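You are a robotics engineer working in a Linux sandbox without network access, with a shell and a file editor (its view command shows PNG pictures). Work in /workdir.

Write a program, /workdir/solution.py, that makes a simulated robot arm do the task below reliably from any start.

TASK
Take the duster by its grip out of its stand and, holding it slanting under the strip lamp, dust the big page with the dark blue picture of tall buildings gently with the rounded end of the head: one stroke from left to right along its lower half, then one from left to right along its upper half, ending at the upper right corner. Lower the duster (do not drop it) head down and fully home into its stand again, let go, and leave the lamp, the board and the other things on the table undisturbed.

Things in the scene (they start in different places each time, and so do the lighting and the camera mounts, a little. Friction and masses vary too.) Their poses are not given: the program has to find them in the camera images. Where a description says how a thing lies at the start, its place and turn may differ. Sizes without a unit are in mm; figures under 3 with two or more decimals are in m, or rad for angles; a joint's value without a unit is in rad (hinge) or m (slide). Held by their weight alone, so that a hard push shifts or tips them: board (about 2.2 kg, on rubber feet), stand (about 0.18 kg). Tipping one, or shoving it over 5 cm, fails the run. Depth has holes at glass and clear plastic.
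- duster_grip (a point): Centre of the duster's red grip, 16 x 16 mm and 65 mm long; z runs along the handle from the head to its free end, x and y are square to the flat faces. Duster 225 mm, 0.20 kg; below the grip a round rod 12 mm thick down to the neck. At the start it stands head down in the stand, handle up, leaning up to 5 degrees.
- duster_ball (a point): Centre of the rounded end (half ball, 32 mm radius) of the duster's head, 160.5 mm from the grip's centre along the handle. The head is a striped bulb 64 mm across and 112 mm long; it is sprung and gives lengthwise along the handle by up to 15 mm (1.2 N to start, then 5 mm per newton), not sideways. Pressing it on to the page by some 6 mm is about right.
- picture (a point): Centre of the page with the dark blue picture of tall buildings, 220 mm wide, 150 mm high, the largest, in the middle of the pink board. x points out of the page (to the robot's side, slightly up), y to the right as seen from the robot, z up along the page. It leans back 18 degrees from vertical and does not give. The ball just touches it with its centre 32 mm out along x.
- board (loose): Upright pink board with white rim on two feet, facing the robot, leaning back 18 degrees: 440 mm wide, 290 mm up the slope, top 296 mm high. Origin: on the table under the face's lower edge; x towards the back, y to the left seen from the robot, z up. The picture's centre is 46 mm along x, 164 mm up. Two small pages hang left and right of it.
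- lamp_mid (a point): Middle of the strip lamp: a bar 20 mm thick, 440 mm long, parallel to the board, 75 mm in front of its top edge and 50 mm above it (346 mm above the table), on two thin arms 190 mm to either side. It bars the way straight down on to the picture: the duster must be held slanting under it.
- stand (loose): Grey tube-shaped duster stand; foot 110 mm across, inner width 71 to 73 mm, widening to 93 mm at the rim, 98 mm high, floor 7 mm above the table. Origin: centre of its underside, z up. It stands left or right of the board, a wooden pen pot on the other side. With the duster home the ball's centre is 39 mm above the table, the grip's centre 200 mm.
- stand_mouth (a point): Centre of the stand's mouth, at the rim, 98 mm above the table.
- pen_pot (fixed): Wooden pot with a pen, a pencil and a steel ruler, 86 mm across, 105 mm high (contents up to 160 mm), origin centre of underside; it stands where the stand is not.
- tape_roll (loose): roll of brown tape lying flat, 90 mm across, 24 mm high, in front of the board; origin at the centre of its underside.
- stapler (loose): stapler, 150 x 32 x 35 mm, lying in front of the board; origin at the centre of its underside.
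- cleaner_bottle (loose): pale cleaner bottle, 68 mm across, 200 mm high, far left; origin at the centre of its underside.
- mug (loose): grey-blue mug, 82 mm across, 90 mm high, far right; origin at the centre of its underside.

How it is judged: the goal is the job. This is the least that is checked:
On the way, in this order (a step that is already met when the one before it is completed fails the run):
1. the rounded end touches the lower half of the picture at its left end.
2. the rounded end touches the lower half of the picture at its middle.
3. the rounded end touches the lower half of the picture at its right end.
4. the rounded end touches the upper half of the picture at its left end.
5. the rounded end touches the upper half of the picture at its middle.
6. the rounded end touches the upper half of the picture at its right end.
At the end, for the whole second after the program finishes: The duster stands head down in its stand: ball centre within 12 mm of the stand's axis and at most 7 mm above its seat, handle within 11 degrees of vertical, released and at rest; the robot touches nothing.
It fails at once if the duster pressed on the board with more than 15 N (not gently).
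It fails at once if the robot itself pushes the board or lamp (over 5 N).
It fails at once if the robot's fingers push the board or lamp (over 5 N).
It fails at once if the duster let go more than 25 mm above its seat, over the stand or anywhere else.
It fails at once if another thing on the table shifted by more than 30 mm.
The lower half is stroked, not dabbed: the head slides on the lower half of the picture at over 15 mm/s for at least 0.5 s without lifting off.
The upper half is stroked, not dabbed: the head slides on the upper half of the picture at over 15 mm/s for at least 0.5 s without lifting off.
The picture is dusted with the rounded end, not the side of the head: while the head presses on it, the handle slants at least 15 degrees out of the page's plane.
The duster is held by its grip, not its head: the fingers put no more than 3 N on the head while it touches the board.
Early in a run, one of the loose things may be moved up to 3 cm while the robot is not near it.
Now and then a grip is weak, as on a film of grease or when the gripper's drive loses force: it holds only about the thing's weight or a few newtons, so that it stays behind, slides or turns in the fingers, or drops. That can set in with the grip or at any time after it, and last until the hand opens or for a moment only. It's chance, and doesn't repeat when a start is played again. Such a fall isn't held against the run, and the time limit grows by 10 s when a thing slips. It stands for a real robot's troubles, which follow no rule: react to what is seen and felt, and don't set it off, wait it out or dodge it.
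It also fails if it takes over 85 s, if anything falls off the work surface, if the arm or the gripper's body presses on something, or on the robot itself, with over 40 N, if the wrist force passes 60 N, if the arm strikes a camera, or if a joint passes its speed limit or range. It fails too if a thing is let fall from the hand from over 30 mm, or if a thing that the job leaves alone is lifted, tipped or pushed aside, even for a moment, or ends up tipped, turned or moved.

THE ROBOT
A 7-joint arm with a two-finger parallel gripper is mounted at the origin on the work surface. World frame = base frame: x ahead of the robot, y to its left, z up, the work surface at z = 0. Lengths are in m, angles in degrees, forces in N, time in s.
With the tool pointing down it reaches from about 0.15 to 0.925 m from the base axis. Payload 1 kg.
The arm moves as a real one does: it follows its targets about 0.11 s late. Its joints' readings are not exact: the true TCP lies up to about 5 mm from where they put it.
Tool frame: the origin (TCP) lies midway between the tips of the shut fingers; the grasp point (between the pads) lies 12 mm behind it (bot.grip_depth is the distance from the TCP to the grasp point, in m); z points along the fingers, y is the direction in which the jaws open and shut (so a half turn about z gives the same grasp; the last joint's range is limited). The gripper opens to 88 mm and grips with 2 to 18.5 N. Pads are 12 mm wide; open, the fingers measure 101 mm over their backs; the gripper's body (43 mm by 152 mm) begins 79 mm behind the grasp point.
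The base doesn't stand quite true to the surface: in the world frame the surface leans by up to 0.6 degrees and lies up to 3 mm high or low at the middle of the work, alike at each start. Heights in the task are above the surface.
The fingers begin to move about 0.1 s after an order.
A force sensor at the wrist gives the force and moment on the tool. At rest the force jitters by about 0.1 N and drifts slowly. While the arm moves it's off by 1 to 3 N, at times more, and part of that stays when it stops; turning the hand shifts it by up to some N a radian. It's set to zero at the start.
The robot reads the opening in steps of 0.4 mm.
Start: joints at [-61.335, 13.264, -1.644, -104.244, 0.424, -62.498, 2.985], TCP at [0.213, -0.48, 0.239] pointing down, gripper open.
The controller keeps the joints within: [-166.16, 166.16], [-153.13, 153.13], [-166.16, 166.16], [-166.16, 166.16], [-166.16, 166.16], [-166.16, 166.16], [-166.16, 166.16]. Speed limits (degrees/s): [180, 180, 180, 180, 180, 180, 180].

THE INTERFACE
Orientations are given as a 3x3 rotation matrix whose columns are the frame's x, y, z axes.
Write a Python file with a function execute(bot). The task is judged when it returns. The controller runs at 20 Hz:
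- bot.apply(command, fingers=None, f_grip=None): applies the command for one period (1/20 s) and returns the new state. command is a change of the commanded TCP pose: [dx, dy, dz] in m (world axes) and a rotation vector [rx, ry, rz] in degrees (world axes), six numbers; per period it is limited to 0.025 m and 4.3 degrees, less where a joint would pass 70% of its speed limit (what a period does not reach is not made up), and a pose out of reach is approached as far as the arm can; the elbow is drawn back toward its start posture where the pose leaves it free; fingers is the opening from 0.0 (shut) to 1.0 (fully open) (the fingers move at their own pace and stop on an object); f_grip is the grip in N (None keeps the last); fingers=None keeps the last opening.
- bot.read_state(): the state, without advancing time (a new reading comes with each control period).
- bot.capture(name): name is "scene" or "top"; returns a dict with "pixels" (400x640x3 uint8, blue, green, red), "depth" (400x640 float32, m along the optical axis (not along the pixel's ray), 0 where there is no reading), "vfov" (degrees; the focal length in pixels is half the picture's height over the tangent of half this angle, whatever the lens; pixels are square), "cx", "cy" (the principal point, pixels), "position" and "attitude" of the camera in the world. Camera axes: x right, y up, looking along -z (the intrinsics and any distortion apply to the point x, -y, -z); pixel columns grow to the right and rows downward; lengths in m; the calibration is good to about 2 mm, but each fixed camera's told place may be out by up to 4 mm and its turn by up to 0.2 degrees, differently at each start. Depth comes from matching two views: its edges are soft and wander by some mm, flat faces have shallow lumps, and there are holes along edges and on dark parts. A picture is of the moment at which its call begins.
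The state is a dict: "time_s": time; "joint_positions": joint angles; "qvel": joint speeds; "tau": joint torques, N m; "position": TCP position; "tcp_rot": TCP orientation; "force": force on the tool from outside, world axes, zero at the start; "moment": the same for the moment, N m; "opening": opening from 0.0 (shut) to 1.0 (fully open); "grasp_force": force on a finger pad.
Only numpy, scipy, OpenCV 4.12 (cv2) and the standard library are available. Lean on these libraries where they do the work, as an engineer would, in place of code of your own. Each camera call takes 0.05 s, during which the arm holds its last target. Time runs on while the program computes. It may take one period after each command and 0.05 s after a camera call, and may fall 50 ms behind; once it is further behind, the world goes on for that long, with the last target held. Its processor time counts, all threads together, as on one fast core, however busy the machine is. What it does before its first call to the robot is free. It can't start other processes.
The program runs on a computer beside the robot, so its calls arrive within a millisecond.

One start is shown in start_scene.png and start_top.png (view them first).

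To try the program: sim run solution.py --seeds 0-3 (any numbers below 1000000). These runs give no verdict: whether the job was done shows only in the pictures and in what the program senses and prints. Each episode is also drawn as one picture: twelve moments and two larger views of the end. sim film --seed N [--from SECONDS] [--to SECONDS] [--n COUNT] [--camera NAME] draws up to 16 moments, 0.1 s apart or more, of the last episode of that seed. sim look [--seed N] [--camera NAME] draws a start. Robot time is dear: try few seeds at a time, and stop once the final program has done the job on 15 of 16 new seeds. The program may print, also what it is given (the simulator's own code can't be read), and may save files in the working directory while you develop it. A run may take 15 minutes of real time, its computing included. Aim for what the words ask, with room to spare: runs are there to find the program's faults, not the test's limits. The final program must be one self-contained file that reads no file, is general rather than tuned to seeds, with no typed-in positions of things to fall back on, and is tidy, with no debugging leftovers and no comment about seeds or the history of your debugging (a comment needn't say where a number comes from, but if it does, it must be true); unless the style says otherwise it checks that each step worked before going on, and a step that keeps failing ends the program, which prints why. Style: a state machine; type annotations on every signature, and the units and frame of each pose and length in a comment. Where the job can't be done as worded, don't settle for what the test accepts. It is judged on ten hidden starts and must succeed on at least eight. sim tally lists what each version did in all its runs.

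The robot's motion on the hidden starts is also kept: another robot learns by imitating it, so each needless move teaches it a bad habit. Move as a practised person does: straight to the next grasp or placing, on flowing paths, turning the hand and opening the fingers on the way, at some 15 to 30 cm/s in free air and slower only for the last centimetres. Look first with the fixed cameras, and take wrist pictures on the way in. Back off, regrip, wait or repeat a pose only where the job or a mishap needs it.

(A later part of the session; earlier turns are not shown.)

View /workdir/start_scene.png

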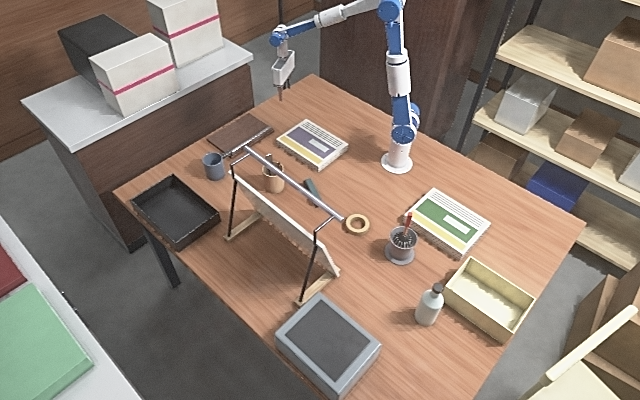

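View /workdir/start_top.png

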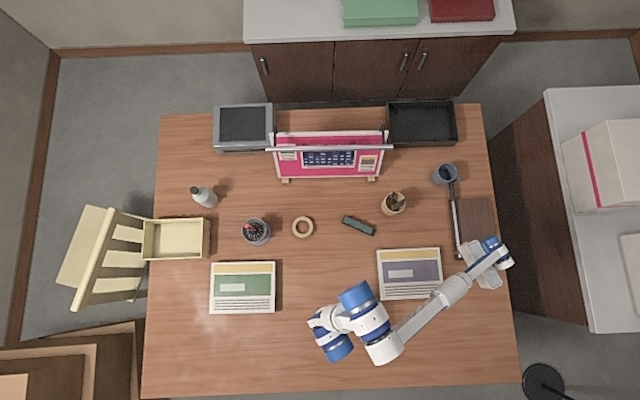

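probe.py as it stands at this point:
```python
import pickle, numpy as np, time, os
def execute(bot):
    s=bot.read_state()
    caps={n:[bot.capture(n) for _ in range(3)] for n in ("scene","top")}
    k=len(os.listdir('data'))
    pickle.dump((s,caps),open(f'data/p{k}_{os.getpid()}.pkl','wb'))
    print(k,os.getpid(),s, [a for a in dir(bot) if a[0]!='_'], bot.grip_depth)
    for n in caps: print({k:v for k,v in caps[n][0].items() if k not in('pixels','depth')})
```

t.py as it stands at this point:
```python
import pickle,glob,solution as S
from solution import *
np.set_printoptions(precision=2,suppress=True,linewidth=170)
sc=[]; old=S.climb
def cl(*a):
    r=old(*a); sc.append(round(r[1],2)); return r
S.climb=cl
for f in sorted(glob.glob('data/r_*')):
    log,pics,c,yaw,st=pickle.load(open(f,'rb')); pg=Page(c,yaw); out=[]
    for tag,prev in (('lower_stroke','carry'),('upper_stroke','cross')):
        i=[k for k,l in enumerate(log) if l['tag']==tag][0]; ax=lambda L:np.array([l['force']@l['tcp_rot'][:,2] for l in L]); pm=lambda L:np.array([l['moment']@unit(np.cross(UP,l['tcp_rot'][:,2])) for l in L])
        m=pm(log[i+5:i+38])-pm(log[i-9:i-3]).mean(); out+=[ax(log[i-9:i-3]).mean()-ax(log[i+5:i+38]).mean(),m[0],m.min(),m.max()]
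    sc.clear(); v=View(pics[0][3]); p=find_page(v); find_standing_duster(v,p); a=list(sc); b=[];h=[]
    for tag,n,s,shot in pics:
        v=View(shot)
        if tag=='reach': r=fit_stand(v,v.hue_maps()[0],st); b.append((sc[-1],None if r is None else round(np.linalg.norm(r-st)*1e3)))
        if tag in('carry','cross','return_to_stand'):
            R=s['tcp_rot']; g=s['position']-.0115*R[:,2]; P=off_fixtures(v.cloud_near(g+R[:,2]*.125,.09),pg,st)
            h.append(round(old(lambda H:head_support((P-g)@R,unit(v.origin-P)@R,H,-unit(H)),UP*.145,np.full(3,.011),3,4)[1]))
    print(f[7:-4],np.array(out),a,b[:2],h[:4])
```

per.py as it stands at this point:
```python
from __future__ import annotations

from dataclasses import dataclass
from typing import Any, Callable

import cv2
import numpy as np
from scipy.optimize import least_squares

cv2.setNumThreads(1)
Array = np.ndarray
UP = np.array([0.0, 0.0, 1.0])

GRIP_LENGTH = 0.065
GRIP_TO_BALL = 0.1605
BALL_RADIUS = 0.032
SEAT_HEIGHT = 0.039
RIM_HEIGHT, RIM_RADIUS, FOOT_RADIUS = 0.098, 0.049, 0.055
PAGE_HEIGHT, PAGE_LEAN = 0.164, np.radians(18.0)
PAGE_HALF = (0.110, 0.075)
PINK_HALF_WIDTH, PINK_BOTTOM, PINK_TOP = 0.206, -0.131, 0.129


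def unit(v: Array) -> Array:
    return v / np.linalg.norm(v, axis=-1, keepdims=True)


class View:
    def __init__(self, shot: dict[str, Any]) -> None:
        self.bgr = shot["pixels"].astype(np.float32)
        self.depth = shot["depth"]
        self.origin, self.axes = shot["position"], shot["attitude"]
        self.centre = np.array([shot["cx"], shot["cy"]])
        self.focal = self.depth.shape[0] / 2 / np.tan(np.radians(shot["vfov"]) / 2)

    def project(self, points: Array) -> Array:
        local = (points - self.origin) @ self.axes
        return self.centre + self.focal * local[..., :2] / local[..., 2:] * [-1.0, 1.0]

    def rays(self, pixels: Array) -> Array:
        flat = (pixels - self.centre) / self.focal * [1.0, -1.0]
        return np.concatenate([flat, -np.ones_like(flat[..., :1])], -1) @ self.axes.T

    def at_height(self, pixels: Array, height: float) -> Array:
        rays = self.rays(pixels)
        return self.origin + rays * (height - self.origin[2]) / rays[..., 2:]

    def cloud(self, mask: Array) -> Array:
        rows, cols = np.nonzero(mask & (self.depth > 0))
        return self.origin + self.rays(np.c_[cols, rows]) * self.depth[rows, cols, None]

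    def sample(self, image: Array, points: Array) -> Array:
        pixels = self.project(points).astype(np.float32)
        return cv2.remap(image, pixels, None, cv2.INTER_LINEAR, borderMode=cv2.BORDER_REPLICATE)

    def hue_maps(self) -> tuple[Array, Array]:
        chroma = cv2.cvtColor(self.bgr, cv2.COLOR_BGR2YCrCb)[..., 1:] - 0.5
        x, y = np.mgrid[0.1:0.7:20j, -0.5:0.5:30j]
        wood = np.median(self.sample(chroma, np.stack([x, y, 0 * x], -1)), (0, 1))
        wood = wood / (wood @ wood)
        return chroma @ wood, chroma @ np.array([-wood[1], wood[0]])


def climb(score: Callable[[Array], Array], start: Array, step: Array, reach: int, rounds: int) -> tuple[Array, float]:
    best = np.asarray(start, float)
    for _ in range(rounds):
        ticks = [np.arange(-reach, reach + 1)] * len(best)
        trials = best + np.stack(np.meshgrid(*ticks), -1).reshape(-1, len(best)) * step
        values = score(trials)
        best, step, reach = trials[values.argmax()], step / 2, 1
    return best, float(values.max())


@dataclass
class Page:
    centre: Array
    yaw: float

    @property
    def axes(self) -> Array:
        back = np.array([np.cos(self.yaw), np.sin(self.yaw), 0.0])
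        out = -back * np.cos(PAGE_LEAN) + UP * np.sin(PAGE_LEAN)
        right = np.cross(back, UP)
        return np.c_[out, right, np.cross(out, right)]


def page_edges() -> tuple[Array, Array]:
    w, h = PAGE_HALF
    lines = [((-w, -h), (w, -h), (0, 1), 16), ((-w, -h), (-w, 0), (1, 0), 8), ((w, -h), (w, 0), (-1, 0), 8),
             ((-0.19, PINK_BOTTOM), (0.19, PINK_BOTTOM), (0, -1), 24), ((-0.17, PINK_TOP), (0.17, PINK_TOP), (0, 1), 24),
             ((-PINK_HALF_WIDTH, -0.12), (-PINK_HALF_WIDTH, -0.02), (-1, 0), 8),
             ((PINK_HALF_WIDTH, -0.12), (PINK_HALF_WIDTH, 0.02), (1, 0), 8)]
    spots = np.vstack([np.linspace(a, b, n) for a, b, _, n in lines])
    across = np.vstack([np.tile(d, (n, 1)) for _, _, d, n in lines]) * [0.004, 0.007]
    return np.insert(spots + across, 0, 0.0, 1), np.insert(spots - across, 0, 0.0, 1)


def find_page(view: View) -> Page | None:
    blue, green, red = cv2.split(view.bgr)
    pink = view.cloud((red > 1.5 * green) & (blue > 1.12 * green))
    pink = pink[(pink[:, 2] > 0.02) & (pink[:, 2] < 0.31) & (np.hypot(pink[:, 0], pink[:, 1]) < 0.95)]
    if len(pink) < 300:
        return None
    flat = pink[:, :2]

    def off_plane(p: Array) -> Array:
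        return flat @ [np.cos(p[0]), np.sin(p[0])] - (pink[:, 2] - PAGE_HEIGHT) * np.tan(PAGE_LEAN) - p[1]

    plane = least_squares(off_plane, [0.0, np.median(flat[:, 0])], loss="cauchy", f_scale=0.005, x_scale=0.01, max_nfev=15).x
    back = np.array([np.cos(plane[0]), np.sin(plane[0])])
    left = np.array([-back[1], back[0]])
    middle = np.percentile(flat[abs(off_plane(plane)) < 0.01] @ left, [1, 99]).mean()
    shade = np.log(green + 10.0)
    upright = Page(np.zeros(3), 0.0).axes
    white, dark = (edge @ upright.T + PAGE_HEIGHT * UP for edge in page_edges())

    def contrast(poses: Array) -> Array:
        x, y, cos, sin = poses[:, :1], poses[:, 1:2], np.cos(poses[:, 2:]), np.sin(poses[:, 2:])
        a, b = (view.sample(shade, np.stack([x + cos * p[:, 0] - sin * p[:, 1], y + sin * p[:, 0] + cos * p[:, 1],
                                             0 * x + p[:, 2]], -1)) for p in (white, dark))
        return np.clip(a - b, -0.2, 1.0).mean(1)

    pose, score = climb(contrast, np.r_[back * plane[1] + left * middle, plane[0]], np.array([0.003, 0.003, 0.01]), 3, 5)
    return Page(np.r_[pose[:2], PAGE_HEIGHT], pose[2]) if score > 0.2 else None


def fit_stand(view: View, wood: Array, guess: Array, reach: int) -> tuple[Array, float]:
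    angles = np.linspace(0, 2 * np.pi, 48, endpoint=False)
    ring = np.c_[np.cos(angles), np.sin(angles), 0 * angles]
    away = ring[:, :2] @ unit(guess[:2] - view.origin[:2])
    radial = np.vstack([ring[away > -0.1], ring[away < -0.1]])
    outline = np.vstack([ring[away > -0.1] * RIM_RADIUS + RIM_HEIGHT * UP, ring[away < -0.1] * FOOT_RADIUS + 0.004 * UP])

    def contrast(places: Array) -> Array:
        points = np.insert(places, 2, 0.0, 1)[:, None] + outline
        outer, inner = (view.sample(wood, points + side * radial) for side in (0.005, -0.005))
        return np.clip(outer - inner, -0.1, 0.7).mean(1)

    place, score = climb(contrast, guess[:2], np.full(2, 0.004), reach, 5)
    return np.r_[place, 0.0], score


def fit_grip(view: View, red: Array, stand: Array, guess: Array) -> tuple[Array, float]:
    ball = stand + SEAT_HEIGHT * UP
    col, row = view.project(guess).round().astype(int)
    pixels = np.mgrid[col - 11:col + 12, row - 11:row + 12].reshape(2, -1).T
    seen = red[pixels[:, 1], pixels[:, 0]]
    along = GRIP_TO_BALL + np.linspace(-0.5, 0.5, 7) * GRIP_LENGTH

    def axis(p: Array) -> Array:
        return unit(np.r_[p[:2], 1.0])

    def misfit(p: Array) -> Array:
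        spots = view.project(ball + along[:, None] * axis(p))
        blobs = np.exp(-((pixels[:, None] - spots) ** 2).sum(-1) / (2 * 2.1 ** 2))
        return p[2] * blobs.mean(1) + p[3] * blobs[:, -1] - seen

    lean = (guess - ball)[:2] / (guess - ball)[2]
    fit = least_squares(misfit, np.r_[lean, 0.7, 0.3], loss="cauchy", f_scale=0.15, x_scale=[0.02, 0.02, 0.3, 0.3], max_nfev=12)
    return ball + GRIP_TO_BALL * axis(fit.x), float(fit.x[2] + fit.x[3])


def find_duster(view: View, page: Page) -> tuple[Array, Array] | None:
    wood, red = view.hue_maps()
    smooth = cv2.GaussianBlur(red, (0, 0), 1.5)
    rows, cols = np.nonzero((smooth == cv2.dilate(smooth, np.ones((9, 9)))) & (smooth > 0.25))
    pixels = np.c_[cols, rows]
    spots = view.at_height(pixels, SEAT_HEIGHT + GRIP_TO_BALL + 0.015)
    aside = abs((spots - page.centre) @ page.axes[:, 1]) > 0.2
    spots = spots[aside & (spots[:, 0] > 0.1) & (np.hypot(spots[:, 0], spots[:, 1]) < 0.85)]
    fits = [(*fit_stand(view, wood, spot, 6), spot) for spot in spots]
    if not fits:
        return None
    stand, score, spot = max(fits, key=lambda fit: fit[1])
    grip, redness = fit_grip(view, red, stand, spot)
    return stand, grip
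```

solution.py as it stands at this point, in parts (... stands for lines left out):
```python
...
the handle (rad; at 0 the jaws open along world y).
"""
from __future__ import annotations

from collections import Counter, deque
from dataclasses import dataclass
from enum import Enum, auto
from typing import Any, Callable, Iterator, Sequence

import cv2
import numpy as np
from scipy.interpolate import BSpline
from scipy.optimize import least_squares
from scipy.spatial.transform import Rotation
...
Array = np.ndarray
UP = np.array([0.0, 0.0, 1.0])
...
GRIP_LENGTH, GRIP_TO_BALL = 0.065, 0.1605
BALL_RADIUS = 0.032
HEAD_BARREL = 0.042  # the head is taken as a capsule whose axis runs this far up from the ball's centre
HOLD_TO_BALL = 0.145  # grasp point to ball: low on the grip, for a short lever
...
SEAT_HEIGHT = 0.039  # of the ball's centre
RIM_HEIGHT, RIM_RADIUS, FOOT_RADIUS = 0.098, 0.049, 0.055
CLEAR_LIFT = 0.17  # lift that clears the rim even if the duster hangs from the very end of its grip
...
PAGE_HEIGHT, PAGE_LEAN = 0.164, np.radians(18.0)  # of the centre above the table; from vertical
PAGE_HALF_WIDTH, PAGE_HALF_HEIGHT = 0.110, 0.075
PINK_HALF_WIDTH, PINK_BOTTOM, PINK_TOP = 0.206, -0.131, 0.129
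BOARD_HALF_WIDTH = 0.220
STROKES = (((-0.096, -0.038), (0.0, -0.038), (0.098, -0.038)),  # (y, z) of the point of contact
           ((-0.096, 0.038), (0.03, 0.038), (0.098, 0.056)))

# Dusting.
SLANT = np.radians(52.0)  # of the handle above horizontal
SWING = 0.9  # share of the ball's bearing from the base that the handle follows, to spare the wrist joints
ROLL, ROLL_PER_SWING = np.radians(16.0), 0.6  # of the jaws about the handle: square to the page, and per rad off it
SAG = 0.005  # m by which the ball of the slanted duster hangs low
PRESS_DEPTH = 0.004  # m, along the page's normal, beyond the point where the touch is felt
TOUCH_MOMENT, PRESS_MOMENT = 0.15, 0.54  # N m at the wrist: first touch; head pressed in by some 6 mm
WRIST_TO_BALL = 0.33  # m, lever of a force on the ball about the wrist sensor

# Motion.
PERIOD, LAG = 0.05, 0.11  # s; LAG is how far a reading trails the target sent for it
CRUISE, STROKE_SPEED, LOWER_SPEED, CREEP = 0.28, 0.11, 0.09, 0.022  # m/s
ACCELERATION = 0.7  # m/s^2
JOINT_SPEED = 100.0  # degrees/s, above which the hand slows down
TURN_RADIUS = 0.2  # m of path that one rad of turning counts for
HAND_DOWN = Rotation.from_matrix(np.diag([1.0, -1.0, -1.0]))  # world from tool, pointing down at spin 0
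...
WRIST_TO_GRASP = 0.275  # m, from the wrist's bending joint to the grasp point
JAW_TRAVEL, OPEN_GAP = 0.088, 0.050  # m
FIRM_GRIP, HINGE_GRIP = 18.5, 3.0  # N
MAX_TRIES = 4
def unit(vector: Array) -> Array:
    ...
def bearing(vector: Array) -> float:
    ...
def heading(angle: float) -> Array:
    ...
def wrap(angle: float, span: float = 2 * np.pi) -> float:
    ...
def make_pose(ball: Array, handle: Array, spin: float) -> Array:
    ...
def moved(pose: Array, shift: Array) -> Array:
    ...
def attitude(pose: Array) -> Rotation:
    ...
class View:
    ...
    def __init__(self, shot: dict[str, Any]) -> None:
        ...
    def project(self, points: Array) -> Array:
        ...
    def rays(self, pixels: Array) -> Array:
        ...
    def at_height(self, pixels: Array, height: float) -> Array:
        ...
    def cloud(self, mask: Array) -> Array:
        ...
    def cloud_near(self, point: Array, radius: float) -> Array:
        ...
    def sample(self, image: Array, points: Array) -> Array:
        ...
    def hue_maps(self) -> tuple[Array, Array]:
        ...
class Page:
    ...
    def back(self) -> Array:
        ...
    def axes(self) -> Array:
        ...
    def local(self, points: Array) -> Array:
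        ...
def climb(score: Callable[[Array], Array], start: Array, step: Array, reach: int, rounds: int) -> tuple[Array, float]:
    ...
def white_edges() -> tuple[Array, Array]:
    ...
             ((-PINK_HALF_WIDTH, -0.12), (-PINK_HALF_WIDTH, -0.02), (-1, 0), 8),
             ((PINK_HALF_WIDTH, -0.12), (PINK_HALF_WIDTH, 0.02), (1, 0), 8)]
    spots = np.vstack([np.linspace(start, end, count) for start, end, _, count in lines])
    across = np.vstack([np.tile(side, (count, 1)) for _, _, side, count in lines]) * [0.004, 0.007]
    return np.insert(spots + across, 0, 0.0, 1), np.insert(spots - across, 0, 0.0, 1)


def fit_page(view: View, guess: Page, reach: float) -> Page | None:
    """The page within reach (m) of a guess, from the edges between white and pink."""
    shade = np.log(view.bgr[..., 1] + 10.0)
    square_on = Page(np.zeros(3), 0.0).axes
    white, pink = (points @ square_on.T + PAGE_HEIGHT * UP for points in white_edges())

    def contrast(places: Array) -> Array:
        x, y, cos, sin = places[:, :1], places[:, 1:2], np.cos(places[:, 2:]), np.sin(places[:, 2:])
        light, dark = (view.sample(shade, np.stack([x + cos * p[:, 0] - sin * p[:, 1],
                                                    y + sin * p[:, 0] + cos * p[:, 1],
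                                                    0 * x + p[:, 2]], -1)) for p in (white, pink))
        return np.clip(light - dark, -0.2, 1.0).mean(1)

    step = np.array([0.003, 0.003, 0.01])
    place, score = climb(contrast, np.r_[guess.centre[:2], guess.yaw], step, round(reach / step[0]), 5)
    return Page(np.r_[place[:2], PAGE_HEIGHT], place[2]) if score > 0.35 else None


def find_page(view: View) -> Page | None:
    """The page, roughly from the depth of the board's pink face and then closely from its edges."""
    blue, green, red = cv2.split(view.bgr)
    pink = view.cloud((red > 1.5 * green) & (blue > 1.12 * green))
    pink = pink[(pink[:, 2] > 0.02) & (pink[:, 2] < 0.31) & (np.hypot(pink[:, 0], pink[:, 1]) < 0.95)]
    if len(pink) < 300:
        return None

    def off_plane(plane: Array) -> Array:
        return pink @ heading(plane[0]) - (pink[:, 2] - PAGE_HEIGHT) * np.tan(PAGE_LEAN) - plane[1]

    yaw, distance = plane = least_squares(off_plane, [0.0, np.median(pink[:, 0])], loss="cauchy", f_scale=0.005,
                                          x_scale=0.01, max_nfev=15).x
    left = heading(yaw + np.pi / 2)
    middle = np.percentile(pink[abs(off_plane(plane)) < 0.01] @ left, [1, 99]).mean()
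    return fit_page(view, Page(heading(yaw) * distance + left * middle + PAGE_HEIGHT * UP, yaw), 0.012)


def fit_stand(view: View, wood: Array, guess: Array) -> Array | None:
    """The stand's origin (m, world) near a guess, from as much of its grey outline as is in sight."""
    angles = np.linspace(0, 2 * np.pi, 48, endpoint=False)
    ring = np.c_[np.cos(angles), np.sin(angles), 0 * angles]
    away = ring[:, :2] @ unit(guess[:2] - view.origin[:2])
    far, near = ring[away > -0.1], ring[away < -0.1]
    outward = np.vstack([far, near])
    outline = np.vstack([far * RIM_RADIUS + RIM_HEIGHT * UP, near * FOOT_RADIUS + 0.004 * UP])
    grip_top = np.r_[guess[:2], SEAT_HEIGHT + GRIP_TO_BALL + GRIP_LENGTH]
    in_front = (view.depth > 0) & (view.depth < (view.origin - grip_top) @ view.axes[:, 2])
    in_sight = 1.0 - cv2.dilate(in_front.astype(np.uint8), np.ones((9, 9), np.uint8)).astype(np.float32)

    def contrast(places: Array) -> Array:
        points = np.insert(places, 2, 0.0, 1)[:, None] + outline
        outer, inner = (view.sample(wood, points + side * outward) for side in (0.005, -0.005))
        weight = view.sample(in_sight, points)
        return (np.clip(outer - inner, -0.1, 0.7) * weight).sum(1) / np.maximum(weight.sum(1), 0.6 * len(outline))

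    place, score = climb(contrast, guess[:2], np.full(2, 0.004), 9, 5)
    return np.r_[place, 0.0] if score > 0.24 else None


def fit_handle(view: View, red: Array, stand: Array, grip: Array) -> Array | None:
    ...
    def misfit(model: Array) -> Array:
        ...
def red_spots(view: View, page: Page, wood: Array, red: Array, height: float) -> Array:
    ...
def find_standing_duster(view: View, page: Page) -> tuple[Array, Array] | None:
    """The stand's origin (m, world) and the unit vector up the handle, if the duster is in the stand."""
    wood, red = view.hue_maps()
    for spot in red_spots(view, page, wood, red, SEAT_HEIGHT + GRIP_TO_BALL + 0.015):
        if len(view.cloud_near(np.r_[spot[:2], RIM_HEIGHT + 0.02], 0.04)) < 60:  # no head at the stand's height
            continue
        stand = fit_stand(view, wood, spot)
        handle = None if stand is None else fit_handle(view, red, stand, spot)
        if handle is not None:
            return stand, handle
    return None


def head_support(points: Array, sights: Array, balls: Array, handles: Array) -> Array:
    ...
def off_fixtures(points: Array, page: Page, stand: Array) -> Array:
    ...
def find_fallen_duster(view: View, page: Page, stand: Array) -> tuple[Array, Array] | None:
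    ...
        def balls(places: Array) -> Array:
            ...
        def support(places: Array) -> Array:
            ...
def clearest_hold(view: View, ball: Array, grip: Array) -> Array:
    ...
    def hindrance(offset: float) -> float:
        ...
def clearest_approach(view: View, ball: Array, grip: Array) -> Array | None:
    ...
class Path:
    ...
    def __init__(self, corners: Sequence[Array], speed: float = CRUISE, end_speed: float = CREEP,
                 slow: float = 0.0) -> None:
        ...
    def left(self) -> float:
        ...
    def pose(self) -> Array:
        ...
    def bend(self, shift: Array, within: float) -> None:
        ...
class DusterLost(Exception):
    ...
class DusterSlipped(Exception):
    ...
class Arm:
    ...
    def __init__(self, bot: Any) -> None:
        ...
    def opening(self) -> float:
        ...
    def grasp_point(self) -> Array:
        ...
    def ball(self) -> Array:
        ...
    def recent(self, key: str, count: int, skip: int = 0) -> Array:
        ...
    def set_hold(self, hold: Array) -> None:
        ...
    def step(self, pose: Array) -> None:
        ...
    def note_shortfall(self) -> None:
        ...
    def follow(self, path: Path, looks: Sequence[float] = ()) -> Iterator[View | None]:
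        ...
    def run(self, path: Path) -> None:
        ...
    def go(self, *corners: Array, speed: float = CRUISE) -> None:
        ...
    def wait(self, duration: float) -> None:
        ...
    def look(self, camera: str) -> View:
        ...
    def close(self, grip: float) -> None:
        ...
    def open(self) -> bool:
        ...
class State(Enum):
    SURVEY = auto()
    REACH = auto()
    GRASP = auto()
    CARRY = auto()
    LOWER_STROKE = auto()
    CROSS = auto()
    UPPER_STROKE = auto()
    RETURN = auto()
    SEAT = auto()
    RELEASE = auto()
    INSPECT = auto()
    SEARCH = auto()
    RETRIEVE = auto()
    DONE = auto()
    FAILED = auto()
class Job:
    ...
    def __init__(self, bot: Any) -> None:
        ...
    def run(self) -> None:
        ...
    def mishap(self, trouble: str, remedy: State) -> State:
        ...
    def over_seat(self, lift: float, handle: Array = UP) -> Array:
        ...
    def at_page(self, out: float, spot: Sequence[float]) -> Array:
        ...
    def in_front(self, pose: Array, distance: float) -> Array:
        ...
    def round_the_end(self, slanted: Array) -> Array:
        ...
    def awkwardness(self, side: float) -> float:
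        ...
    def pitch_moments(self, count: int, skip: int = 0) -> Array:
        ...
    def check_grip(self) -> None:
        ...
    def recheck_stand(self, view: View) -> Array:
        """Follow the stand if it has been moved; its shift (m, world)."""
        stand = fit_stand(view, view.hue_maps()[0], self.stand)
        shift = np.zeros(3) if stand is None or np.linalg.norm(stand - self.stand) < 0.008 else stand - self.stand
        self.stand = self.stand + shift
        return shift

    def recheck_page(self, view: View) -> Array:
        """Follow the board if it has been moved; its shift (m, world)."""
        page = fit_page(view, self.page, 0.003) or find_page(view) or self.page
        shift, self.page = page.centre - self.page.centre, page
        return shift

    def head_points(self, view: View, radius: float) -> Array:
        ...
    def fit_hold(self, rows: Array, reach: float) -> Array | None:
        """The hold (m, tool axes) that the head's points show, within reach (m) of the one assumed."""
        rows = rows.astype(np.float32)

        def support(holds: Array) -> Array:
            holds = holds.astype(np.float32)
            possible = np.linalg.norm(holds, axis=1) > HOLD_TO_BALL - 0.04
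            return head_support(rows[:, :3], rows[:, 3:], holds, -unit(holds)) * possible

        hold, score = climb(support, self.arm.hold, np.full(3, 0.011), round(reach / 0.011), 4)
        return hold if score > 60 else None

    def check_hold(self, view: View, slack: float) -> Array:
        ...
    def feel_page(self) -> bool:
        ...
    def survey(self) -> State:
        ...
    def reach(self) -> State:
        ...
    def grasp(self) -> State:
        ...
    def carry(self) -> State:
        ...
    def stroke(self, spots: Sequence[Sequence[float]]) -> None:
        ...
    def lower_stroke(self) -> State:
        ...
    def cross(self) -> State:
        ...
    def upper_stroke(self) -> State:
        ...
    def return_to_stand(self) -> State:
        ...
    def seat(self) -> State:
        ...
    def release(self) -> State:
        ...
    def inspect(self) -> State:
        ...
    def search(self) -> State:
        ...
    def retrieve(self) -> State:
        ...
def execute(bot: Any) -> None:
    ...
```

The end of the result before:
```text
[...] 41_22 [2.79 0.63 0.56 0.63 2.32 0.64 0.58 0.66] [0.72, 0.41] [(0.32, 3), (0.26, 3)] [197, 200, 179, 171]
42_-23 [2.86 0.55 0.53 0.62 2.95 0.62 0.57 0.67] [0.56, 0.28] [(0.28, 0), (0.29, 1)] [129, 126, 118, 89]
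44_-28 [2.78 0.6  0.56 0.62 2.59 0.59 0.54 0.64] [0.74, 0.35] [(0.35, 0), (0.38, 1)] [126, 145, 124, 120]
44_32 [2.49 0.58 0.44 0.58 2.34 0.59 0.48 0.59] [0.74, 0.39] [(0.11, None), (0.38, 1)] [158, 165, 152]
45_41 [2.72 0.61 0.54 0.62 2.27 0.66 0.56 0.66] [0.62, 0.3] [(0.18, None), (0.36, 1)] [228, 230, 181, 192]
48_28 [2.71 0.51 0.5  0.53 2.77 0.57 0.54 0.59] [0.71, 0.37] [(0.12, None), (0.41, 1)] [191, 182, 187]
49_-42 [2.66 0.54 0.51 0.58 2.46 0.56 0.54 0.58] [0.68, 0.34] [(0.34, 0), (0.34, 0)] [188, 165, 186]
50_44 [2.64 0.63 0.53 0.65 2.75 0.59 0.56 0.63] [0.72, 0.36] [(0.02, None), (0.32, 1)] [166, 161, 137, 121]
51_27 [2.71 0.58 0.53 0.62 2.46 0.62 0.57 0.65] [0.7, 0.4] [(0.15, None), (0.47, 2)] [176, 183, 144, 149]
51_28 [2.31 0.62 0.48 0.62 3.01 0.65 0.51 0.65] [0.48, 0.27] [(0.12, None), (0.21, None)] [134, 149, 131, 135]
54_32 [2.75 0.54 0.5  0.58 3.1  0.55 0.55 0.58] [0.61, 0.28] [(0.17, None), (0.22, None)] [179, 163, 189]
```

```bash
cd /workdir; python3 - <<'E'
s=open('solution.py').read()
def rep(a,b):
    global s
    assert s.count(a)==1,a
    s=s.replace(a,b)
rep("PRESS_DEPTH = 0.004","PRESS_DEPTH = 0.003")
rep("= 0.15, 0.54","= 0.15, 0.52")
rep('''def fit_page(view: View, guess: Page, reach: float) -> Page | None:
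    """The page within reach (m) of a guess, from the edges between white and pink."""''','''def fit_page(view: View, guess: Page, reach: float) -> tuple[Page, float]:
    """The page within reach (m) of a guess, from the edges between white and pink, and their contrast."""''')
rep("place[2]) if score > 0.35 else None","place[2]), score")
rep('''def find_page(view: View) -> Page | None:
    """The page, roughly from the depth of the board's pink face and then closely from its edges."""
''','''def guess_page(view: View) -> Page | None:
    """The page, roughly, from the depth of the board's pink face."""
''')
rep('''    return fit_page(view, Page(heading(yaw) * distance + left * middle + PAGE_HEIGHT * UP, yaw), 0.012)
''','''    return Page(heading(yaw) * distance + left * middle + PAGE_HEIGHT * UP, yaw)


def find_page(view: View, last_seen: Page | None = None) -> Page | None:
    """The page, where its pink face suggests or where it was last seen, whichever fits the edges better."""
    fits = [fit_page(view, guess, reach) for guess, reach in ((guess_page(view), 0.012), (last_seen, 0.003)) if guess]
    page, contrast = max(fits, key=itemgetter(1), default=(None, 0.0))
    return page if contrast > 0.25 else last_seen
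''')
rep("from typing import","from operator import itemgetter\nfrom typing import")
rep("fit_page(view, self.page, 0.003) or find_page(view) or self.page","find_page(view, self.page)")
rep('''def fit_stand(view: View, wood: Array, guess: Array) -> Array | None:
    """The stand's origin (m, world) near a guess, from as much of its grey outline as is in sight."""''','''def fit_stand(view: View, wood: Array, guess: Array) -> tuple[Array, float]:
    """The stand's origin (m, world) near a guess, from the part of its grey outline in sight, and its contrast."""''')
rep("return np.r_[place, 0.0] if score > 0.24 else None","return np.r_[place, 0.0], score")
rep('''        stand = fit_stand(view, wood, spot)
        handle = None if stand is None else fit_handle(view, red, stand, spot)
''','''        stand, contrast = fit_stand(view, wood, spot)
        handle = fit_handle(view, red, stand, spot) if contrast > 0.12 else None
''')
rep('''        stand = fit_stand(view, view.hue_maps()[0], self.stand)
        shift = np.zeros(3) if stand is None or np.linalg.norm(stand - self.stand) < 0.008 else stand - self.stand
''','''        stand, contrast = fit_stand(view, view.hue_maps()[0], self.stand)
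        shift = (stand - self.stand) * (contrast > 0.23 and np.linalg.norm(stand - self.stand) > 0.008)
''')
rep("return hold if score > 60 else None","return hold if score > 45 else None")
open('solution.py','w').write(s)
E
mkdir -p data/st; cat > probe.py <<'E'
import pickle
def execute(bot):
    c=bot.capture('top'); pickle.dump(c,open('data/st/%d.pkl'%abs(c['position'][1]*1e7),'wb'))
E
sim run probe.py --seeds 100-131 | tail -1
cat > t.py <<'E'
import pickle,glob,time,solution as S
from solution import *
np.set_printoptions(precision=3,suppress=True,linewidth=170)
sc=[]; old=S.climb
def cl(*a):
    r=old(*a); sc.append(round(r[1],2)); return r
S.climb=cl
for f in sorted(glob.glob('data/r_*')):
    log,pics,c,yaw,st=pickle.load(open(f,'rb')); print(f[7:-4],[((find_page(View(p[3]),Page(c,yaw)).centre-c)[:2]*1e3).round().tolist() for p in pics if p[1]=='top'][:9])
ims=[]
for f in sorted(glob.glob('data/st/*')):
    sc.clear(); t=time.process_time(); v=View(pickle.load(open(f,'rb'))); p=find_page(v); r=find_standing_duster(v,p); t=time.process_time()-t
    if r is None: print(f,'NONE',sc); continue
    w,red=v.hue_maps(); sp=red_spots(v,p,w,red,.2145)[0]
    print(p.centre[:2],round(np.degrees(p.yaw)),r[0][:2],p.local(r[0]+.164*UP)[:2],'lean %.1f'%np.degrees(np.arccos(r[1][2])),sc,len(v.cloud_near(np.r_[sp[:2],.118],.04)),'red %.2f'%v.sample(cv2.GaussianBlur(red,(0,0),1.5),sp[None,None])[0,0],'%.3f'%t)
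    u0,v0=v.project(r[0]+.11*UP).round().astype(int)-28; im=cv2.resize(v.bgr[v0:v0+56,u0:u0+56].astype('u1'),None,fx=4,fy=4,interpolation=cv2.INTER_CUBIC)
    a=np.linspace(0,6.28,16); ring=np.c_[np.cos(a),np.sin(a),0*a]
    for q in np.vstack([r[0]+ring*.049+.098*UP,r[0]+.039*UP+r[1]*.193]): cv2.circle(im,((v.project(q)-[u0,v0]+.5)*4).astype(int).tolist(),1,(0,255,0),-1)
    ims.append(im)
ims+=[ims[0]*0]*(32-len(ims)); cv2.imwrite('d.png',np.vstack([np.hstack(ims[i:i+8]) for i in range(0,32,8)]))
E
python3 t.py
```

View /workdir/d.png

```text
32 run
36_30 [[-21.0, 4.0], [0.0, 0.0], [0.0, 0.0], [0.0, 0.0], [0.0, 0.0], [0.0, 0.0], [1.0, 0.0], [0.0, 0.0]]
37_40 [[-19.0, -13.0], [-0.0, 0.0], [0.0, 0.0], [-0.0, 0.0], [-0.0, -0.0], [0.0, -0.0], [0.0, 0.0], [0.0, 0.0], [-0.0, 0.0]]
41_22 [[1.0, 2.0], [0.0, -22.0], [0.0, -22.0], [-0.0, -22.0], [0.0, -22.0], [0.0, -21.0], [0.0, -22.0], [0.0, -21.0], [-0.0, -22.0]]
42_-23 [[-21.0, -15.0], [-22.0, -16.0], [-22.0, -15.0], [-22.0, -15.0], [0.0, 0.0], [0.0, 0.0], [0.0, -0.0], [0.0, 1.0], [0.0, 0.0]]
44_-28 [[6.0, -5.0], [-1.0, -22.0], [-1.0, -22.0], [-1.0, -22.0], [-1.0, -22.0], [-1.0, -22.0], [-1.0, -22.0], [-1.0, -22.0], [-1.0, -22.0]]
44_32 [[13.0, -9.0], [0.0, 0.0], [0.0, 0.0], [-0.0, 0.0], [0.0, 0.0], [-0.0, 0.0], [0.0, 0.0], [0.0, 0.0]]
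45_41 [[-1.0, -6.0], [-1.0, -22.0], [-1.0, -22.0], [-1.0, -22.0], [-1.0, -22.0], [-1.0, -22.0], [-1.0, -22.0], [-1.0, -22.0], [-1.0, -22.0]]
48_28 [[8.0, -26.0], [0.0, 0.0], [0.0, 0.0], [0.0, 0.0], [0.0, 0.0], [0.0, 0.0], [0.0, 0.0], [0.0, 0.0]]
49_-42 [[-6.0, -1.0], [-6.0, -1.0], [-6.0, -1.0], [-6.0, -1.0], [1.0, -20.0], [1.0, -21.0], [1.0, -20.0], [1.0, -20.0]]
50_44 [[-17.0, 10.0], [0.0, -0.0], [0.0, -0.0], [0.0, -0.0], [0.0, -0.0], [0.0, -0.0], [0.0, -0.0], [0.0, -0.0], [0.0, -0.0]]
51_27 [[0.0, 5.0], [3.0, 35.0], [3.0, 34.0], [3.0, 35.0], [3.0, 34.0], [3.0, 35.0], [3.0, 35.0], [3.0, 35.0], [3.0, 35.0]]
51_28 [[-16.0, 25.0], [-1.0, -0.0], [-0.0, -0.0], [-0.0, -0.0], [-0.0, -0.0], [-0.0, 0.0], [-0.0, -0.0], [0.0, 1.0], [-0.0, -0.0]]
54_32 [[5.0, 3.0], [-1.0, -24.0], [-1.0, -24.0], [-1.0, -24.0], [-1.0, -24.0], [-1.0, -24.0], [-1.0, -23.0], [-1.0, -24.0]]
[ 0.633 -0.04 ] 2 [ 0.511 -0.446] [0.129 0.402] lean 1.3 [0.64, 0.3] 135 red 0.50 0.017
[0.542 0.049] -3 [0.417 0.313] [ 0.134 -0.256] lean 0.4 [0.67, 0.39] 144 red 0.43 0.018
[0.652 0.014] -4 [0.546 0.395] [ 0.125 -0.374] lean 0.6 [0.78, 0.4] 162 red 0.50 0.017
[0.586 0.045] -1 [0.47  0.417] [ 0.119 -0.369] lean 0.3 [0.72, 0.38] 161 red 0.44 0.018
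[ 0.544 -0.025] 2 [0.558 0.303] [-0.025 -0.327] lean 0.7 [0.67, 0.32] 140 red 0.48 0.017
[0.561 0.023] -2 [ 0.458 -0.34 ] [0.083 0.367] lean 0.4 [0.52, 0.3] 153 red 0.23 0.018
[ 0.656 -0.028] -4 [ 0.52  -0.356] [0.105 0.337] lean 0.7 [0.63, 0.32] 147 red 0.40 0.017
[ 0.59  -0.071] -1 [0.457 0.328] [ 0.132 -0.398] lean 0.9 [0.64, 0.36] 139 red 0.35 0.018
[0.492 0.031] 6 [ 0.504 -0.338] [0.025 0.368] lean 0.6 [0.51, 0.3] 141 red 0.35 0.017
[0.584 0.057] -4 [0.574 0.406] [ 0.03  -0.347] lean 0.8 [0.67, 0.35] 151 red 0.44 0.017
[0.546 0.042] 2 [0.485 0.344] [ 0.047 -0.303] lean 0.6 [0.7, 0.36] 144 red 0.46 0.017
[ 0.541 -0.043] -6 [0.508 0.379] [ 0.076 -0.416] lean 0.3 [0.63, 0.36] 161 red 0.33 0.017
[ 0.689 -0.063] 1 [ 0.506 -0.35 ] [0.18  0.283] lean 0.5 [0.67, 0.39] 152 red 0.36 0.020
[ 0.684 -0.031] 0 [0.543 0.427] [ 0.132 -0.459] lean 0.7 [0.66, 0.36] 154 red 0.44 0.017
[ 0.603 -0.008] -5 [0.32  0.404] [ 0.303 -0.386] lean 0.6 [0.69, 0.37] 176 red 0.44 0.019
[ 0.573 -0.085] -2 [ 0.381 -0.364] [0.173 0.286] lean 1.1 [0.68, 0.4] 143 red 0.38 0.020
[0.545 0.133] 7 [ 0.513 -0.234] [0.071 0.36 ] lean 0.1 [0.69, 0.34] 137 red 0.42 0.018
[ 0.656 -0.039] 4 [ 0.538 -0.324] [0.131 0.276] lean 0.6 [0.67, 0.38] 155 red 0.35 0.019
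[ 0.589 -0.033] 1 [ 0.391 -0.455] [0.194 0.418] lean 1.4 [0.56, 0.35] 160 red 0.40 0.019
[0.52  0.061] 7 [0.408 0.36 ] [ 0.072 -0.311] lean 0.5 [0.61, 0.37] 133 red 0.36 0.017
[ 0.534 -0.081] 5 [0.4   0.231] [ 0.102 -0.322] lean 0.4 [0.63, 0.41] 138 red 0.44 0.018
[ 0.563 -0.036] -2 [ 0.488 -0.39 ] [0.061 0.356] lean 0.7 [0.64, 0.41] 156 red 0.30 0.019
[ 0.517 -0.09 ] 1 [ 0.34 -0.3 ] [0.173 0.206] lean 0.2 [0.6, 0.4] 149 red 0.44 0.018
[0.538 0.078] -6 [0.367 0.279] [ 0.183 -0.181] lean 0.4 [0.68, 0.39] 148 red 0.55 0.017
[ 0.521 -0.073] -4 [ 0.474 -0.421] [0.02 0.35] lean 1.5 [0.65, 0.36] 134 red 0.51 0.018
[ 0.553 -0.043] 3 [0.515 0.351] [ 0.019 -0.396] lean 0.5 [0.67, 0.35] 145 red 0.33 0.017
[0.573 0.01 ] 5 [ 0.403 -0.413] [0.198 0.405] lean 0.5 [0.69, 0.45] 147 red 0.34 0.017
[ 0.633 -0.059] -4 [0.549 0.304] [ 0.106 -0.357] lean 1.5 [0.46, 0.27] 124 red 0.31 0.018
[ 0.496 -0.046] 5 [0.463 0.402] [-0.008 -0.449] lean 0.8 [0.48, 0.38] 148 red 0.47 0.018
[ 0.552 -0.051] -1 [0.408 0.264] [ 0.145 -0.312] lean 0.4 [0.59, 0.37] 149 red 0.36 0.017
[ 0.573 -0.015] 0 [ 0.477 -0.324] [0.089 0.31 ] lean 0.1 [0.69, 0.38] 147 red 0.26 0.017
[ 0.6   -0.029] -4 [0.553 0.443] [ 0.078 -0.467] lean 0.4 [0.64, 0.37] 150 red 0.41 0.018
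```

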